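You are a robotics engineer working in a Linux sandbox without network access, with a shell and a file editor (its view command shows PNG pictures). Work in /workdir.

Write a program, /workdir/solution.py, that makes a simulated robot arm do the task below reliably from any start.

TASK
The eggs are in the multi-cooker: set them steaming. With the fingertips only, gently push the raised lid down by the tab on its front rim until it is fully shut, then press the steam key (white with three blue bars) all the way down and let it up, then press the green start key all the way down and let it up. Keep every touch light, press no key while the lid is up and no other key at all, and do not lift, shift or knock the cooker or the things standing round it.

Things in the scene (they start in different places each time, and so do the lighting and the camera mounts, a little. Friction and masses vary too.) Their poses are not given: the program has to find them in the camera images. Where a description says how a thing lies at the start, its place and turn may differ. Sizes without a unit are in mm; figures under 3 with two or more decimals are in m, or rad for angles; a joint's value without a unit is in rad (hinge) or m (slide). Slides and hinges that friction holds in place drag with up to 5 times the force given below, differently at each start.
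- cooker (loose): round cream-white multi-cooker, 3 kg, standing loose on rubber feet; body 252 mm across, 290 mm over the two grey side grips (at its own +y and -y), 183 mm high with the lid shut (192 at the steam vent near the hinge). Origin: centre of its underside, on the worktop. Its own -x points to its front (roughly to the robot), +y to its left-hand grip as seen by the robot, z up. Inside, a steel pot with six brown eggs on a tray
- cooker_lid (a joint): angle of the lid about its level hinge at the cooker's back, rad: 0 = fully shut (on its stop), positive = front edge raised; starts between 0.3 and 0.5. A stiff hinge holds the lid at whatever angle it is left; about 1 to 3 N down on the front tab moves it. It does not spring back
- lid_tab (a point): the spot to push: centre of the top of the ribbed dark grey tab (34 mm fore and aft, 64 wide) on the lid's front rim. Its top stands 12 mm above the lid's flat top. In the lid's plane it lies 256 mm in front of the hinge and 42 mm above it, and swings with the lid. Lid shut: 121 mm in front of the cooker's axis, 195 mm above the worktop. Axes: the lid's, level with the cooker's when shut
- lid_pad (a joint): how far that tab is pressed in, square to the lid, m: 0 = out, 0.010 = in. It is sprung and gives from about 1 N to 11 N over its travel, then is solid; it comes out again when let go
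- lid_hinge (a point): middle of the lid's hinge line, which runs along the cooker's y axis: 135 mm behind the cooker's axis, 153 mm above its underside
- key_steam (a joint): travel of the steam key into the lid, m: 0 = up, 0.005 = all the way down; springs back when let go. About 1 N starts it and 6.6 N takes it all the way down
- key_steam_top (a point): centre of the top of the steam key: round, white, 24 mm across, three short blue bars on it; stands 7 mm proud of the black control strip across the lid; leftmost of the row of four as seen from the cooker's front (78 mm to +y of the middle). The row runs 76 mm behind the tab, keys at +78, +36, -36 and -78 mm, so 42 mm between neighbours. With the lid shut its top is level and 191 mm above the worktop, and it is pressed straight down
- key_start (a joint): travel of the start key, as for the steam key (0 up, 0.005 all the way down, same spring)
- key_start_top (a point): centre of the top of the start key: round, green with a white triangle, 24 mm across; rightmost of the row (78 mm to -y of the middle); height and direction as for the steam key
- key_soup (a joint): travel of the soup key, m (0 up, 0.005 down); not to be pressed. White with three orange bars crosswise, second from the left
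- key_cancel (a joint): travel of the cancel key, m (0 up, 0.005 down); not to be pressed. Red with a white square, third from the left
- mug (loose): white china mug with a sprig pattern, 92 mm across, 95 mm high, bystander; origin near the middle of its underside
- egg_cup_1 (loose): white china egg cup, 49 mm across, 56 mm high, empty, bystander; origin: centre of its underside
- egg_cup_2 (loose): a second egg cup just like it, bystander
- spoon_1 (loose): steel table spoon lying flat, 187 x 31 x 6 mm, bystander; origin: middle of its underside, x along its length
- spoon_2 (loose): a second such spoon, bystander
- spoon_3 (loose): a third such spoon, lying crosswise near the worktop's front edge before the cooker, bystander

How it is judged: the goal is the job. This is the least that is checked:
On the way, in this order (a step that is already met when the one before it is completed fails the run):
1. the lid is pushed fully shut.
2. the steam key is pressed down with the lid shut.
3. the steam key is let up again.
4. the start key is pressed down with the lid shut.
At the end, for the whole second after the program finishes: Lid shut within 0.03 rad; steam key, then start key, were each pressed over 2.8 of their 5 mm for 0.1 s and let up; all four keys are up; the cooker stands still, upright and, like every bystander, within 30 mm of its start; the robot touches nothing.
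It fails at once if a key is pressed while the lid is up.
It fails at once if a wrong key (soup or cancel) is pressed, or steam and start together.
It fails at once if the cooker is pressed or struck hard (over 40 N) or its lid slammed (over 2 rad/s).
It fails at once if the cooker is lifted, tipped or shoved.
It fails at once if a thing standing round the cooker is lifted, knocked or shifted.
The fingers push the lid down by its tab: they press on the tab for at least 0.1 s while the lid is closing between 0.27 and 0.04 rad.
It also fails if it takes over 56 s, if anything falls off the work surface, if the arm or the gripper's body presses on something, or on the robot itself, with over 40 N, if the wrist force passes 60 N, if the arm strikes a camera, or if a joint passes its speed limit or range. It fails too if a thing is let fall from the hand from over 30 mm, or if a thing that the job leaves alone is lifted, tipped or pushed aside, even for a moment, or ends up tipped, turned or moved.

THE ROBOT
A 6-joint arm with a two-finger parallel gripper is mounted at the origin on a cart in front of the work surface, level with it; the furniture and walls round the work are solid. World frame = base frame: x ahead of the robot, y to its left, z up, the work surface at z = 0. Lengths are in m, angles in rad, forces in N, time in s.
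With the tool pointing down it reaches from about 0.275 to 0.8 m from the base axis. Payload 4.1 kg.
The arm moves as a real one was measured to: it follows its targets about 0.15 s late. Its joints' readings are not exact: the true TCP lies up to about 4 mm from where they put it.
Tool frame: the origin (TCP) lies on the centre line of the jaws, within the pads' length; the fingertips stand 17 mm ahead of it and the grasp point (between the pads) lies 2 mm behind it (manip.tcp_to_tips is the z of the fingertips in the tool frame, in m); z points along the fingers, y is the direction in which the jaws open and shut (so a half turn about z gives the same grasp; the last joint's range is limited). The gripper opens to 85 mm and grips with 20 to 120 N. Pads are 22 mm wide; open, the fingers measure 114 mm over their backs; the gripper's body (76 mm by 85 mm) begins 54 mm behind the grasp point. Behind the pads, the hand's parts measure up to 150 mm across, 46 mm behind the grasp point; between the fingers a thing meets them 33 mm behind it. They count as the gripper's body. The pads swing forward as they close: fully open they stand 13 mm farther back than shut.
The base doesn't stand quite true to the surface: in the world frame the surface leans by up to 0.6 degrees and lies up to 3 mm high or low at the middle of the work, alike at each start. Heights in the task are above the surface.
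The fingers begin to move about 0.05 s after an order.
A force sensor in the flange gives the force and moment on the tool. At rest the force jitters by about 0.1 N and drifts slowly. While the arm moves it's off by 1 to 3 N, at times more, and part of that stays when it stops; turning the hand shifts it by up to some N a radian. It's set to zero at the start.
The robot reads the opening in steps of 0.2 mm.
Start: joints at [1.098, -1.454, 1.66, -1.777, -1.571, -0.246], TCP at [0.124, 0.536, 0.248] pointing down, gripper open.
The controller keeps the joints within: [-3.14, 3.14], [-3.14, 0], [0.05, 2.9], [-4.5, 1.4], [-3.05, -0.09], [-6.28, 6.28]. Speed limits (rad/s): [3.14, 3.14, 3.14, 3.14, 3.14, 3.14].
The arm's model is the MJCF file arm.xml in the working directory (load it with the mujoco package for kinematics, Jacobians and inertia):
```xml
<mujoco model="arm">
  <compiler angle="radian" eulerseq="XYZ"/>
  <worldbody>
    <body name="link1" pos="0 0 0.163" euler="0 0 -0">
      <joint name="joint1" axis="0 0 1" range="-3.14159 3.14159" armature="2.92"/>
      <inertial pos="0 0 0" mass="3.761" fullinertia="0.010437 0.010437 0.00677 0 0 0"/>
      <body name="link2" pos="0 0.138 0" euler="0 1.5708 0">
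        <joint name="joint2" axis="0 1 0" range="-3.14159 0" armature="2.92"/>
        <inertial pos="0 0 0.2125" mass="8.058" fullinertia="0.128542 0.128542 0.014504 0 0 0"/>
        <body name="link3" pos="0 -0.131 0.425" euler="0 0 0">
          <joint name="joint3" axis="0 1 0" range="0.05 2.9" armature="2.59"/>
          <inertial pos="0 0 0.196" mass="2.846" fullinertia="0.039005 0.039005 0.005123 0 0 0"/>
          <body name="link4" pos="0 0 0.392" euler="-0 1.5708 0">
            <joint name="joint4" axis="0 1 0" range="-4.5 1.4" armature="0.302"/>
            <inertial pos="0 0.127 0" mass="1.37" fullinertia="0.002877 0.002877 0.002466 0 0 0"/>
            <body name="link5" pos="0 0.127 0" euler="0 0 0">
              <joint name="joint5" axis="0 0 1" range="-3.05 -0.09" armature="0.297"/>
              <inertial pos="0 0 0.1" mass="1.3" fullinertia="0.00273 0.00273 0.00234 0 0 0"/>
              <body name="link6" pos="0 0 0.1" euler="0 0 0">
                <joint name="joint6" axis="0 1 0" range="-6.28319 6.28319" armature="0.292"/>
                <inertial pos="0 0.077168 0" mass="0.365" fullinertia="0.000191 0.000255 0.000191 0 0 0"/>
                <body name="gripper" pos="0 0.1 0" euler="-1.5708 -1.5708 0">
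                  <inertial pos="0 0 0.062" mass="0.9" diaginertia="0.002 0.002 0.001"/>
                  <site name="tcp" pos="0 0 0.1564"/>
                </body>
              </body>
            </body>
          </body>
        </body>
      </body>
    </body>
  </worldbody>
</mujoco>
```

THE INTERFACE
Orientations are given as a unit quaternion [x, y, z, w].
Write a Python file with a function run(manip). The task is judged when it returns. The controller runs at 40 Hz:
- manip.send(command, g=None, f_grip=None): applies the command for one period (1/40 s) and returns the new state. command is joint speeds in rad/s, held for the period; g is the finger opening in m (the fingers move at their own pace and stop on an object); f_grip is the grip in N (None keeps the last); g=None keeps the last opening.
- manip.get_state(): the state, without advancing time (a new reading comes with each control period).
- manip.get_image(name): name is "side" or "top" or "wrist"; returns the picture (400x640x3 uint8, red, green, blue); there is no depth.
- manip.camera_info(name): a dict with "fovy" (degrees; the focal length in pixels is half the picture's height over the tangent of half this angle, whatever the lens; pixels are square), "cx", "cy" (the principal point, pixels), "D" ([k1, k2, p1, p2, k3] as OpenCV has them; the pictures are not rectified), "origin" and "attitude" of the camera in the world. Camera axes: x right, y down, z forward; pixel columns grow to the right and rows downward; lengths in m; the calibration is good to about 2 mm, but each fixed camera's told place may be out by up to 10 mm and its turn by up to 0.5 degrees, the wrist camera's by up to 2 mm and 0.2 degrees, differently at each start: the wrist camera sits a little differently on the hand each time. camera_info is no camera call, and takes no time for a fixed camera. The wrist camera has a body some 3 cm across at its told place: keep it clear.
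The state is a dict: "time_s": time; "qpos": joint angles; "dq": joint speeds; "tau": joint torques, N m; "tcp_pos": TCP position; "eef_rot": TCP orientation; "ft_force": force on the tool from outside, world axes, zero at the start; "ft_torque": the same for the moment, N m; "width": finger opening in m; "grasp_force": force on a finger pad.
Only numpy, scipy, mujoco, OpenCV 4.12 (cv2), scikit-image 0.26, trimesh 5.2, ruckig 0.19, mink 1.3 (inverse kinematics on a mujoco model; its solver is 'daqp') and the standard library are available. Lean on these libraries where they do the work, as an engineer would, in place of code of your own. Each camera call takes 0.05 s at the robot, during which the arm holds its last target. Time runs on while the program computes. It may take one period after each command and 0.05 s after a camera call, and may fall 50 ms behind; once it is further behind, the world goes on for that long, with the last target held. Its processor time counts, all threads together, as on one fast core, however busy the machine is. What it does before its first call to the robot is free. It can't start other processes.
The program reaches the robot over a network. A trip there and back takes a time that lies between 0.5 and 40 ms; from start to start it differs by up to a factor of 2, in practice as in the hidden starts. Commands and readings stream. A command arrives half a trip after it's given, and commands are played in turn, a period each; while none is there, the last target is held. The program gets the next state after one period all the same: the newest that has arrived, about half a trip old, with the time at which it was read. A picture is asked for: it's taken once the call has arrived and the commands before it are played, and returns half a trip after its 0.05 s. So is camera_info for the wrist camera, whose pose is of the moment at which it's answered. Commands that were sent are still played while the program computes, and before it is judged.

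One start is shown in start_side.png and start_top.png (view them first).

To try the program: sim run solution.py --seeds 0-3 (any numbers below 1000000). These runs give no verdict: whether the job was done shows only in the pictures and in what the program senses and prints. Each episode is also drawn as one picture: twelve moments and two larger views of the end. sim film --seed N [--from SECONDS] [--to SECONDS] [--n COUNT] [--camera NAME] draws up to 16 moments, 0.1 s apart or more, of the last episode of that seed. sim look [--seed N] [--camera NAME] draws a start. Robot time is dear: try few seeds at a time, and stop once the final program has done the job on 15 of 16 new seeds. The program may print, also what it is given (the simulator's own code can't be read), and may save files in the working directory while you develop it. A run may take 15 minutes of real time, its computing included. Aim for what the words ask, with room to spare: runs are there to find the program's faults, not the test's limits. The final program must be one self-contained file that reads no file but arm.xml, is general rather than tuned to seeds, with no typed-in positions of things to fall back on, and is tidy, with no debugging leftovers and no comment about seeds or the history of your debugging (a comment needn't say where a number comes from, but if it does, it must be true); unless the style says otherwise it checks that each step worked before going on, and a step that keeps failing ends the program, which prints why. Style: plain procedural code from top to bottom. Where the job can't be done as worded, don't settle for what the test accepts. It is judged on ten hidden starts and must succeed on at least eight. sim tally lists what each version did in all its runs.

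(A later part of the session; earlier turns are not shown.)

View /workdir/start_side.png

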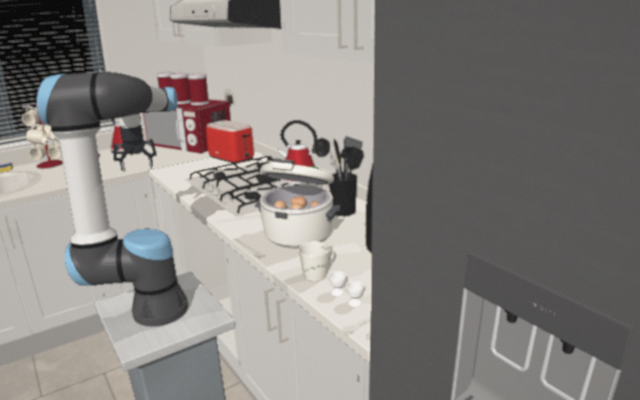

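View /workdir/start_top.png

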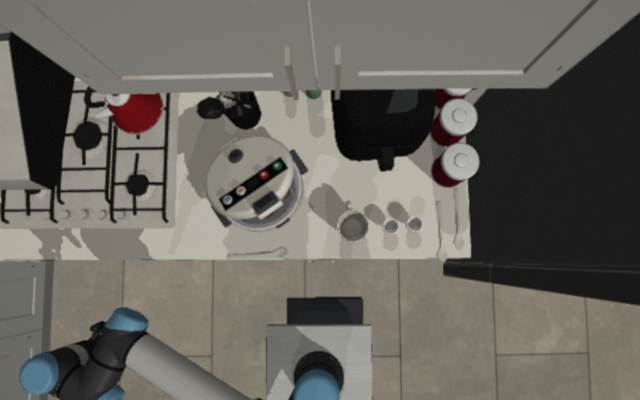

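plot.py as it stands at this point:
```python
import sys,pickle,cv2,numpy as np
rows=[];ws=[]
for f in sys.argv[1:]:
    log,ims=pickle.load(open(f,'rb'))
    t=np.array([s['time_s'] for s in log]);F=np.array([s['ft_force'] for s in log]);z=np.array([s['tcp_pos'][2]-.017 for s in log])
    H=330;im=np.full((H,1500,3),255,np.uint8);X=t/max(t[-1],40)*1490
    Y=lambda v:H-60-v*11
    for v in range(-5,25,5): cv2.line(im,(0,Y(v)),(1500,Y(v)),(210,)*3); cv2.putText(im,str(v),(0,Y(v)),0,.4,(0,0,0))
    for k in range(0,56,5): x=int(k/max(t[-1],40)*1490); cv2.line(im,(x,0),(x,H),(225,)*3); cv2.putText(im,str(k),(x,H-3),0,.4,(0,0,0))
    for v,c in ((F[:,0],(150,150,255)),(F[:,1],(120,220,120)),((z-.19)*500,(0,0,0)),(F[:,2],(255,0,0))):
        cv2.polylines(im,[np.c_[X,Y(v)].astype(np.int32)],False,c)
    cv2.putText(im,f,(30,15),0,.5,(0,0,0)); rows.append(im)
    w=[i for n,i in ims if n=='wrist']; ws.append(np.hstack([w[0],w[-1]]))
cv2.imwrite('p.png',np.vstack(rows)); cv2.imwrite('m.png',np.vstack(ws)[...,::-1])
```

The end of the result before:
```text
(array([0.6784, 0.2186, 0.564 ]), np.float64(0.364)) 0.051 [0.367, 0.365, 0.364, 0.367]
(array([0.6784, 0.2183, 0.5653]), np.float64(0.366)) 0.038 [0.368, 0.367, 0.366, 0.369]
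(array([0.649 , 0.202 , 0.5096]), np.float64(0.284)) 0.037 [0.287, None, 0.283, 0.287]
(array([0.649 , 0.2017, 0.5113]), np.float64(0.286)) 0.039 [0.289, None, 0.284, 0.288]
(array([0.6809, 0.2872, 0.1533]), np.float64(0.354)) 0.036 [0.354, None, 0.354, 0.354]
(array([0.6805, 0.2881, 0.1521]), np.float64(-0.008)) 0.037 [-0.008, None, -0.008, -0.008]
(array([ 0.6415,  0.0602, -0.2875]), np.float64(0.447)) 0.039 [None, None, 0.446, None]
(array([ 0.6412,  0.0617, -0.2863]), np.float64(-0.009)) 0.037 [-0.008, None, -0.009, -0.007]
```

```bash
cd /workdir; mkdir -p old; mv d/log_* old/; cat solution.py wrap.txt > dev.py; sim run dev.py --seeds 1-4; python plot.py d/log_*
```

View /workdir/p.png

```text
seed 1: ran (38.88 s)
  peaks (forces smoothed over 0.04 s; joint_speed as a share of its limit): {'wrist_N': 12.48, 'joint_speed': 0.25}
  printed:
    lid raised by 0.35 rad
    lid shut (seen at -0.008 rad)
    steam key pressed and let up (11.7 N, gave 3.2 mm after the touch)
    start key pressed and let up (11.4 N, gave 3.1 mm after the touch)
    done
    d/log_1799216490041.pkl
seed 2: ran (39.18 s)
  peaks (forces smoothed over 0.04 s; joint_speed as a share of its limit): {'wrist_N': 13.29, 'joint_speed': 0.25}
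  printed:
    lid raised by 0.40 rad
    lid shut (seen at -0.012 rad)
    steam key pressed and let up (12.0 N, gave 3.4 mm after the touch)
    start key pressed and let up (12.9 N, gave 2.5 mm after the touch)
    done
    d/log_1799216517120.pkl
seed 3: ran (39.06 s)
  peaks (forces smoothed over 0.04 s; joint_speed as a share of its limit): {'wrist_N': 14.13, 'joint_speed': 0.25}
  printed:
    lid raised by 0.31 rad
    lid shut (seen at -0.008 rad)
    steam key pressed and let up (13.2 N, gave 3.3 mm after the touch)
    start key pressed and let up (12.9 N, gave 2.4 mm after the touch)
    done
    d/log_1799216494797.pkl
seed 4: ran (38.83 s)
  peaks (forces smoothed over 0.04 s; joint_speed as a share of its limit): {'wrist_N': 13.49, 'joint_speed': 0.25}
  printed:
    lid raised by 0.40 rad
    lid shut (seen at -0.015 rad)
    steam key pressed and let up (11.6 N, gave 3.3 mm after the touch)
    start key pressed and let up (12.7 N, gave 3.1 mm after the touch)
    done
    d/log_1799216495200.pkl
seed 1 drawn, picture: /workdir/pics/film_9_1.png
seed 2 drawn, picture: /workdir/pics/film_9_2.png
seed 3 drawn, picture: /workdir/pics/film_9_3.png
seed 4 drawn, picture: /workdir/pics/film_9_4.png
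4 run
```

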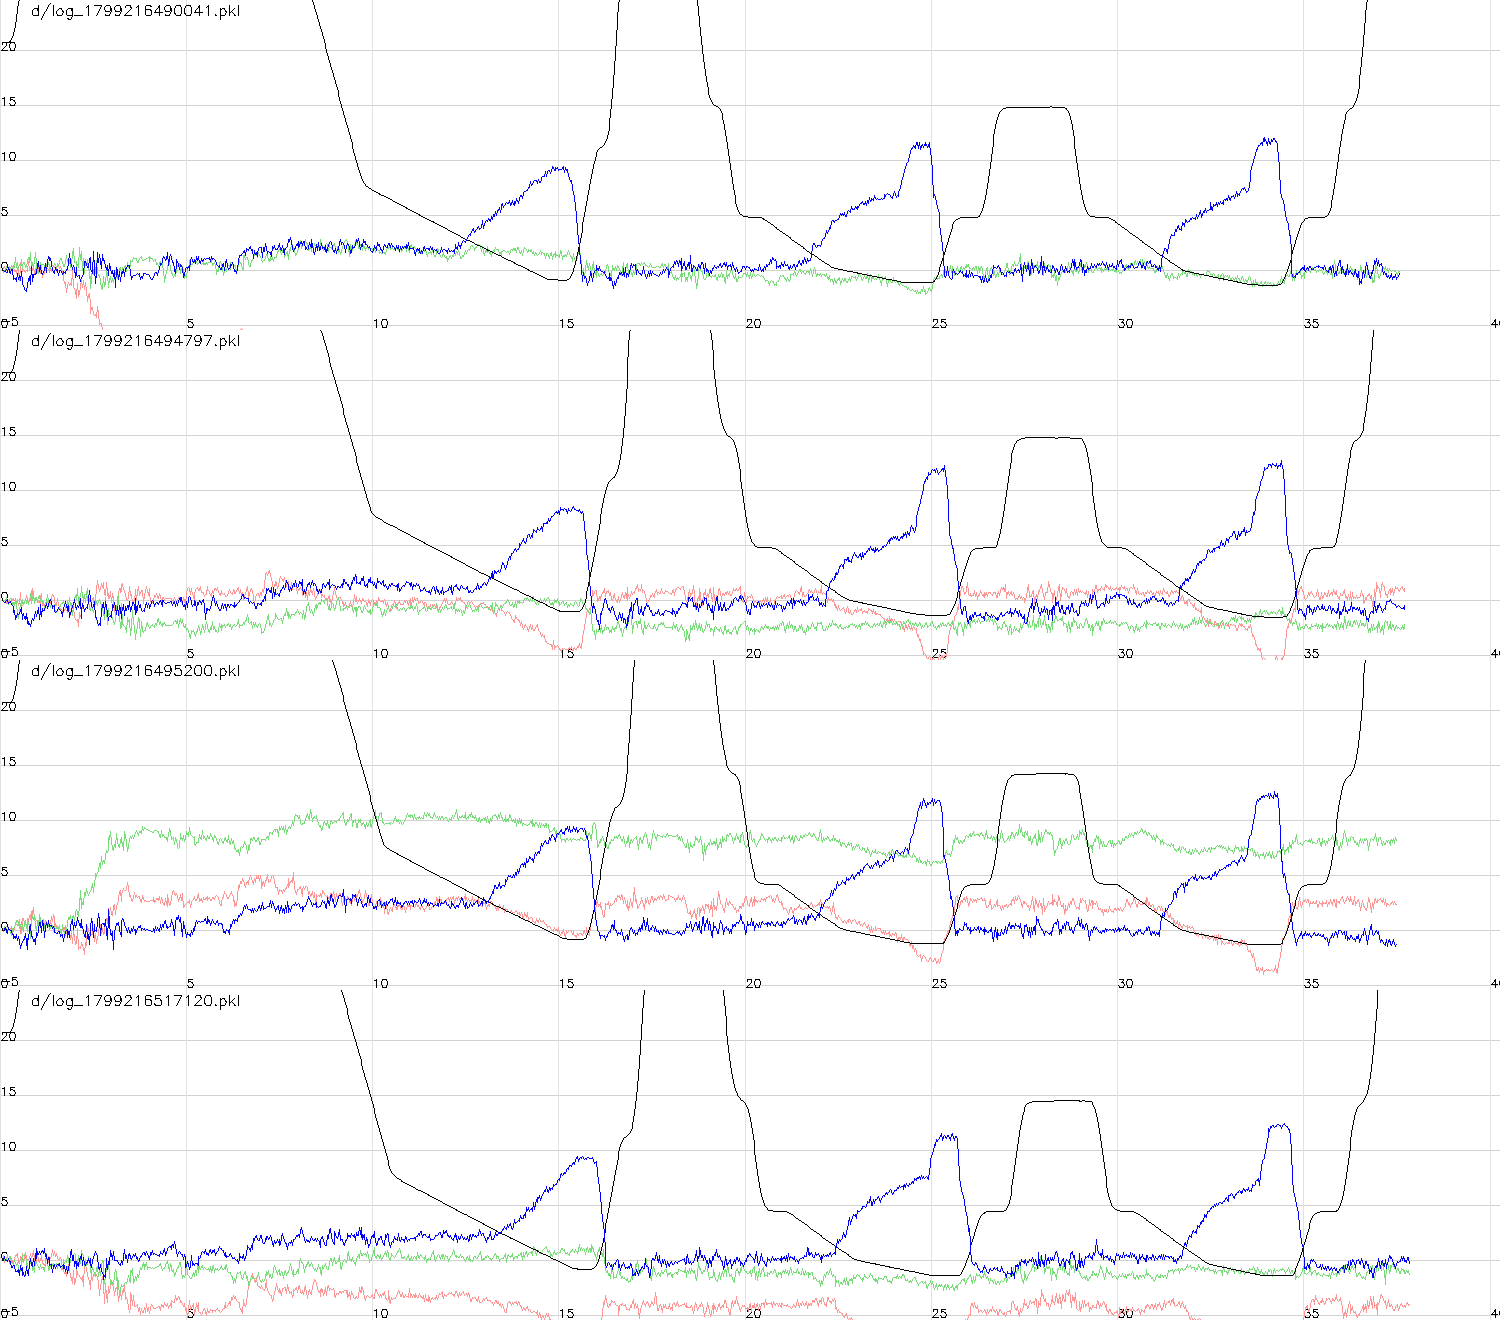

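```bash
cd /workdir; sed -i 's/^KEY_LEAST_GIVE = 0.002.*/KEY_LEAST_GIVE = 0.001  # tells a sprung key from the rigid lid/' solution.py; sim film --seed 4 --from 6.5 --to 34.3 --n 16 --camera wrist
```

```text
picture: /workdir/pics/part_0_4.png
```

View /workdir/pics/part_0_4.png

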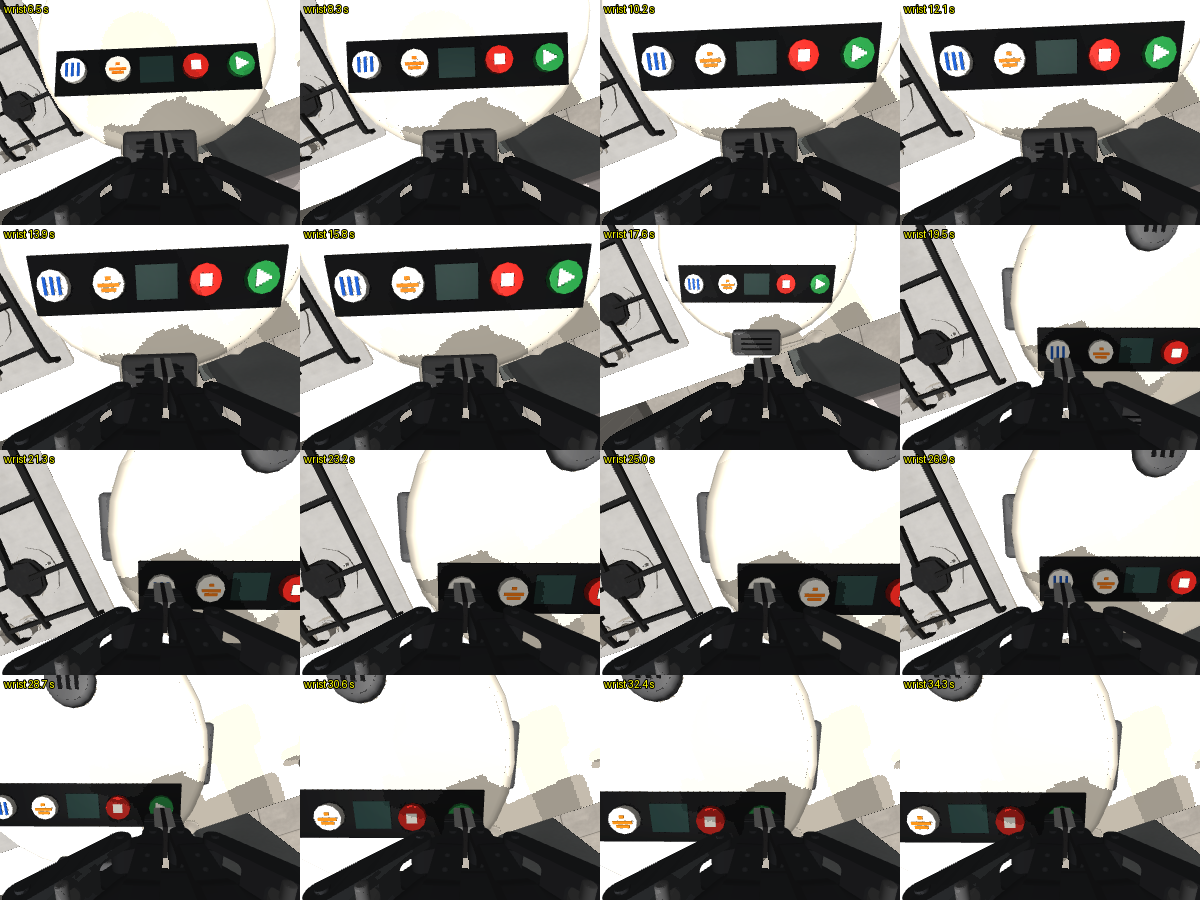

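```bash
cd /workdir; sim run solution.py --seeds 100-107 | grep -v drawn
```

```text
seed 100: ran (40.51 s)
  peaks (forces smoothed over 0.04 s; joint_speed as a share of its limit): {'wrist_N': 13.24, 'joint_speed': 0.25}
  printed:
    lid raised by 0.48 rad
    lid shut (seen at -0.007 rad)
    steam key pressed and let up (11.9 N, gave 3.7 mm after the touch)
    start key pressed and let up (12.2 N, gave 2.8 mm after the touch)
    done
seed 101: ran (38.63 s)
  peaks (forces smoothed over 0.04 s; joint_speed as a share of its limit): {'wrist_N': 13.44, 'joint_speed': 0.25}
  printed:
    lid raised by 0.35 rad
    lid shut (seen at -0.009 rad)
    steam key pressed and let up (12.7 N, gave 2.8 mm after the touch)
    start key pressed and let up (12.5 N, gave 2.8 mm after the touch)
    done
seed 102: ran (38.73 s)
  peaks (forces smoothed over 0.04 s; joint_speed as a share of its limit): {'wrist_N': 13.18, 'joint_speed': 0.25}
  printed:
    lid raised by 0.41 rad
    lid shut (seen at -0.023 rad)
    steam key pressed and let up (12.8 N, gave 2.5 mm after the touch)
    start key pressed and let up (12.6 N, gave 3.9 mm after the touch)
    done
seed 103: ran (39.38 s)
  peaks (forces smoothed over 0.04 s; joint_speed as a share of its limit): {'wrist_N': 13.71, 'joint_speed': 0.25}
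  printed:
    lid raised by 0.46 rad
    lid shut (seen at -0.010 rad)
    steam key pressed and let up (12.8 N, gave 2.2 mm after the touch)
    start key pressed and let up (13.2 N, gave 2.8 mm after the touch)
    done
seed 104: ran (38.76 s)
  peaks (forces smoothed over 0.04 s; joint_speed as a share of its limit): {'wrist_N': 13.22, 'joint_speed': 0.25}
  printed:
    lid raised by 0.36 rad
    lid shut (seen at -0.009 rad)
    steam key pressed and let up (13.0 N, gave 3.1 mm after the touch)
    start key pressed and let up (12.7 N, gave 2.5 mm after the touch)
    done
seed 105: ran (39.43 s)
  peaks (forces smoothed over 0.04 s; joint_speed as a share of its limit): {'wrist_N': 12.76, 'joint_speed': 0.25}
  printed:
    lid raised by 0.37 rad
    lid shut (seen at -0.007 rad)
    steam key pressed and let up (11.9 N, gave 3.8 mm after the touch)
    start key pressed and let up (12.0 N, gave 3.1 mm after the touch)
    done
seed 106: ran (40.61 s)
  peaks (forces smoothed over 0.04 s; joint_speed as a share of its limit): {'wrist_N': 12.65, 'joint_speed': 0.25}
  printed:
    lid raised by 0.47 rad
    lid shut (seen at -0.011 rad)
    steam key pressed and let up (11.3 N, gave 3.6 mm after the touch)
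    start key pressed and let up (11.5 N, gave 3.0 mm after the touch)
    done
seed 107: ran (37.82 s)
  peaks (forces smoothed over 0.04 s; joint_speed as a share of its limit): {'wrist_N': 13.48, 'joint_speed': 0.25}
  printed:
    lid raised by 0.38 rad
    lid shut (seen at -0.013 rad)
    steam key pressed and let up (12.7 N, gave 2.5 mm after the touch)
    start key pressed and let up (12.6 N, gave 2.5 mm after the touch)
    done
8 run
```

```bash
cd /workdir; sim run solution.py --seeds 108-115 > out.txt; grep -v drawn out.txt; sim tally; ls pics | grep film | tail -20
```

```text
seed 108: ran (37.92 s)
  peaks (forces smoothed over 0.04 s; joint_speed as a share of its limit): {'wrist_N': 13.84, 'joint_speed': 0.25}
  printed:
    lid raised by 0.33 rad
    lid shut (seen at -0.017 rad)
    steam key pressed and let up (12.9 N, gave 2.8 mm after the touch)
    start key pressed and let up (13.3 N, gave 2.7 mm after the touch)
    done
seed 109: ran (39.16 s)
  peaks (forces smoothed over 0.04 s; joint_speed as a share of its limit): {'wrist_N': 13.34, 'joint_speed': 0.25}
  printed:
    lid raised by 0.40 rad
    lid shut (seen at -0.009 rad)
    steam key pressed and let up (12.4 N, gave 2.9 mm after the touch)
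    start key pressed and let up (12.6 N, gave 2.8 mm after the touch)
    done
seed 110: ran (38.78 s)
  peaks (forces smoothed over 0.04 s; joint_speed as a share of its limit): {'wrist_N': 12.95, 'joint_speed': 0.25}
  printed:
    lid raised by 0.34 rad
    lid shut (seen at -0.007 rad)
    steam key pressed and let up (12.4 N, gave 3.0 mm after the touch)
    start key pressed and let up (13.0 N, gave 2.3 mm after the touch)
    done
seed 111: ran (39.53 s)
  peaks (forces smoothed over 0.04 s; joint_speed as a share of its limit): {'wrist_N': 13.69, 'joint_speed': 0.25}
  printed:
    lid raised by 0.43 rad
    lid shut (seen at -0.013 rad)
    steam key pressed and let up (13.2 N, gave 3.0 mm after the touch)
    start key pressed and let up (12.6 N, gave 3.3 mm after the touch)
    done
seed 112: ran (37.93 s)
  peaks (forces smoothed over 0.04 s; joint_speed as a share of its limit): {'wrist_N': 12.86, 'joint_speed': 0.25}
  printed:
    lid raised by 0.30 rad
    lid shut (seen at -0.007 rad)
    steam key pressed and let up (12.8 N, gave 2.8 mm after the touch)
    start key pressed and let up (12.1 N, gave 2.9 mm after the touch)
    done
seed 113: ran (39.68 s)
  peaks (forces smoothed over 0.04 s; joint_speed as a share of its limit): {'wrist_N': 12.85, 'joint_speed': 0.25}
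  printed:
    lid raised by 0.38 rad
    lid shut (seen at -0.010 rad)
    steam key pressed and let up (12.5 N, gave 3.2 mm after the touch)
    start key pressed and let up (11.9 N, gave 4.0 mm after the touch)
    done
seed 114: ran (39.21 s)
  peaks (forces smoothed over 0.04 s; joint_speed as a share of its limit): {'wrist_N': 13.44, 'joint_speed': 0.25}
  printed:
    lid raised by 0.40 rad
    lid shut (seen at -0.018 rad)
    steam key pressed and let up (12.5 N, gave 3.4 mm after the touch)
    start key pressed and let up (12.1 N, gave 2.8 mm after the touch)
    done
seed 115: ran (37.53 s)
  peaks (forces smoothed over 0.04 s; joint_speed as a share of its limit): {'wrist_N': 12.35, 'joint_speed': 0.25}
  printed:
    lid raised by 0.27 rad
    lid shut (seen at -0.021 rad)
    steam key pressed and let up (11.8 N, gave 3.4 mm after the touch)
    start key pressed and let up (11.0 N, gave 2.8 mm after the touch)
    done
8 run
version 1, probe.py: 1 runs, on seeds 0; peak wrist force 0 N, highest fall 0 mm, largest shift of a thing to be left alone 0 mm
version 2, probe.py: 2 runs, on seeds 20,25; peak wrist force 1 N, highest fall 0 mm, largest shift of a thing to be left alone 0 mm
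version 3, dev.py: 2 runs, on seeds 0-1; peak wrist force 13 N, highest fall 0 mm, largest shift of a thing to be left alone 0 mm
version 4, dev.py: 4 runs, on seeds 1-4; peak wrist force 14 N, highest fall 0 mm, largest shift of a thing to be left alone 0 mm
version 5, solution.py as it stands: 16 runs, on seeds 100-115; peak wrist force 14 N, highest fall 0 mm, largest shift of a thing to be left alone 0 mm
film_17_105.png
film_17_106.png
film_17_107.png
film_1_0.png
film_25_108.png
film_25_109.png
film_25_110.png
film_25_111.png
film_25_112.png
film_25_113.png
film_25_114.png
film_25_115.png
film_3_20.png
film_3_25.png
film_5_0.png
film_5_1.png
film_9_1.png
film_9_2.png
film_9_3.png
film_9_4.png
```

```bash
cd /workdir; python -c "
import cv2,glob,numpy as np
f=sorted(glob.glob('pics/film_*_1[01][0-9].png'),key=lambda s:s[-7:]);print(len(f))
ims=[cv2.resize(cv2.imread(x)[675:],None,fx=.5,fy=.5,interpolation=cv2.INTER_AREA) for x in f]
ims+=[ims[0]*0]*2
cv2.imwrite('m.png',np.vstack([np.hstack(ims[i:i+3]) for i in range(0,18,3)]))"; rm -rf old tops d dev.py v0.py base.py probe.py t_*.py plot.py wrap.txt out.txt p.png __pycache__; ls
```

View /workdir/m.png

```text
16
arm.xml
m.png
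pics
solution.py
start_side.png
start_top.png
```

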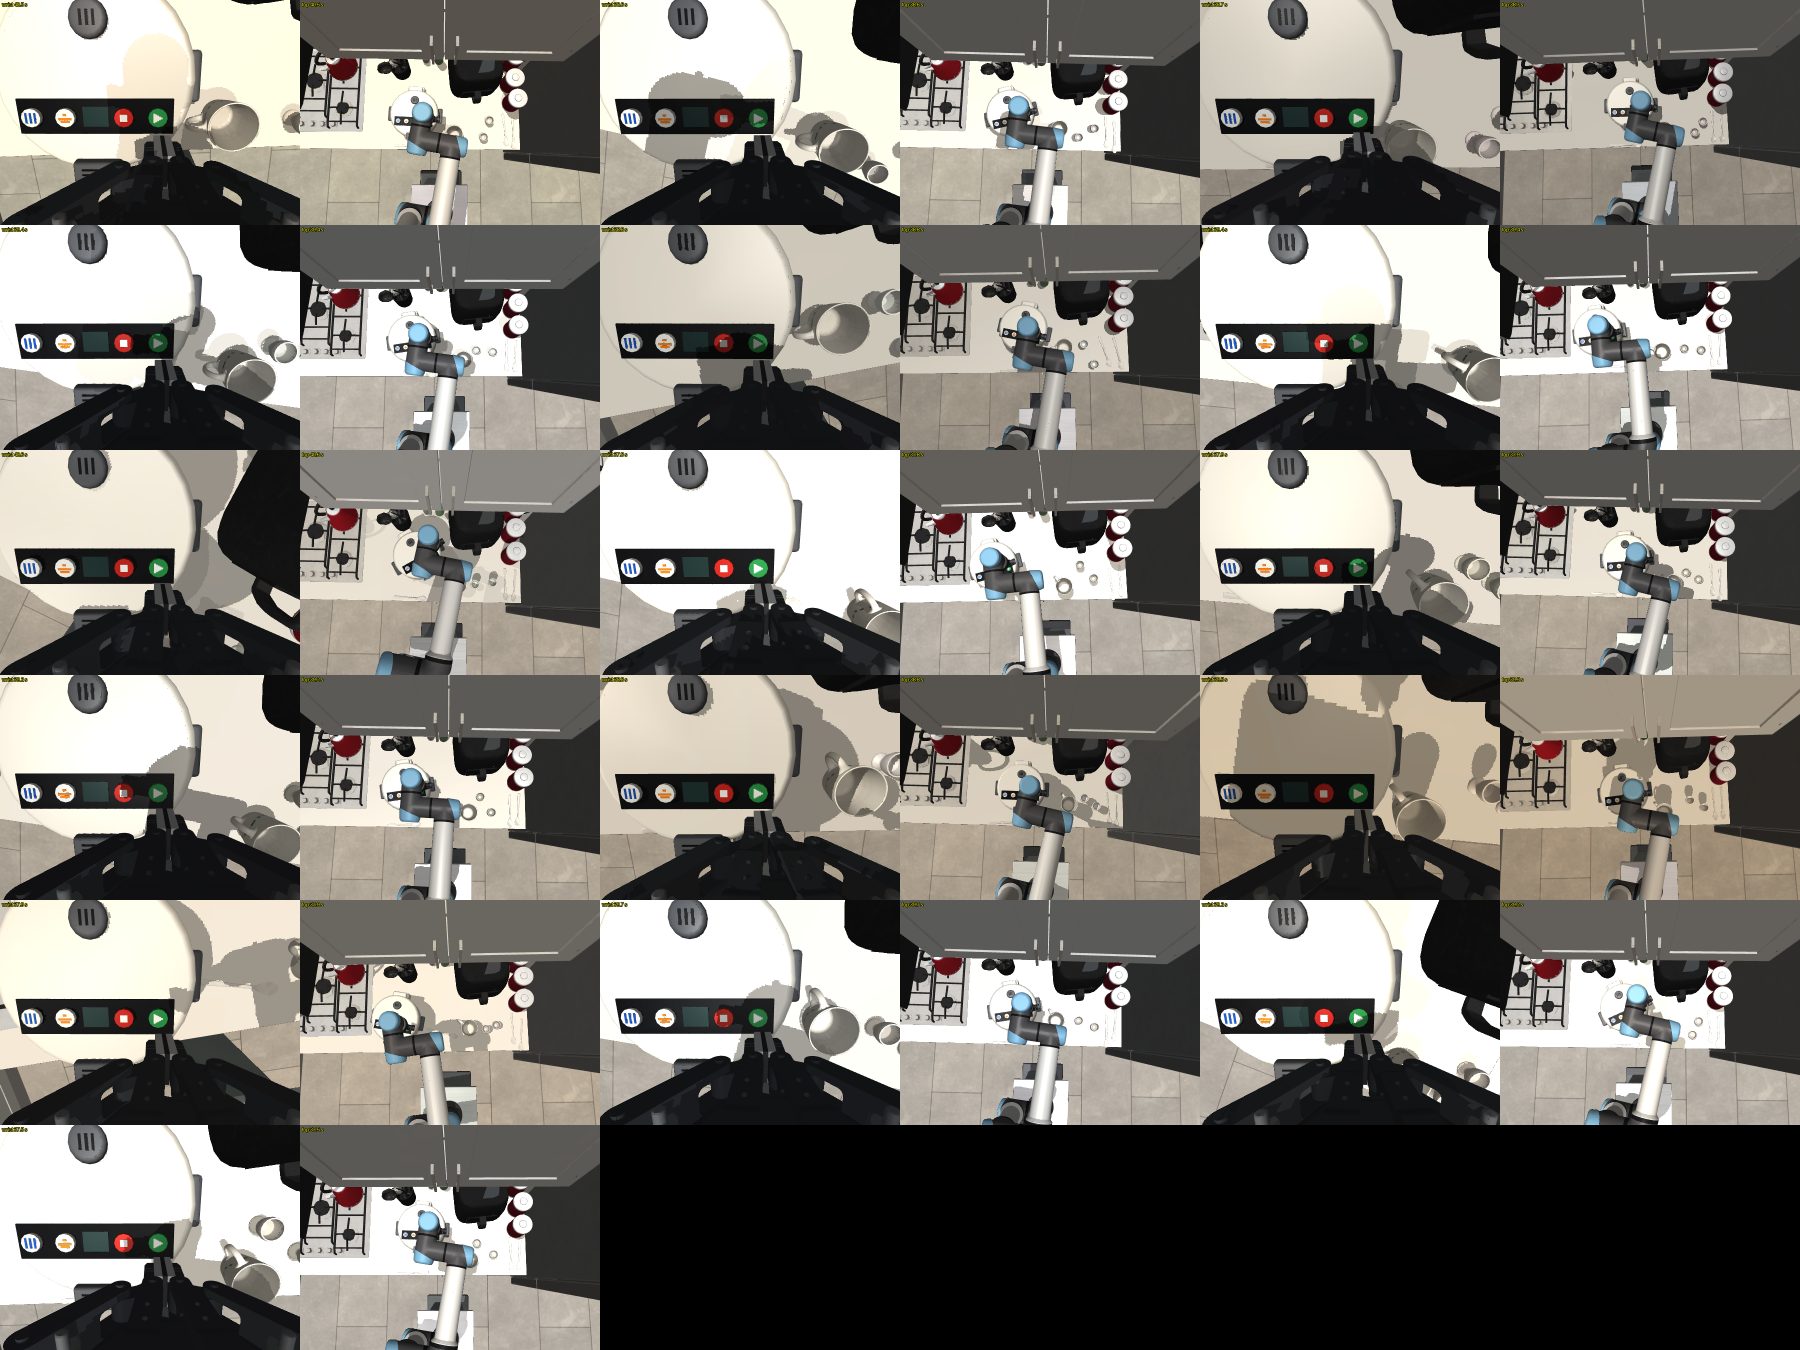

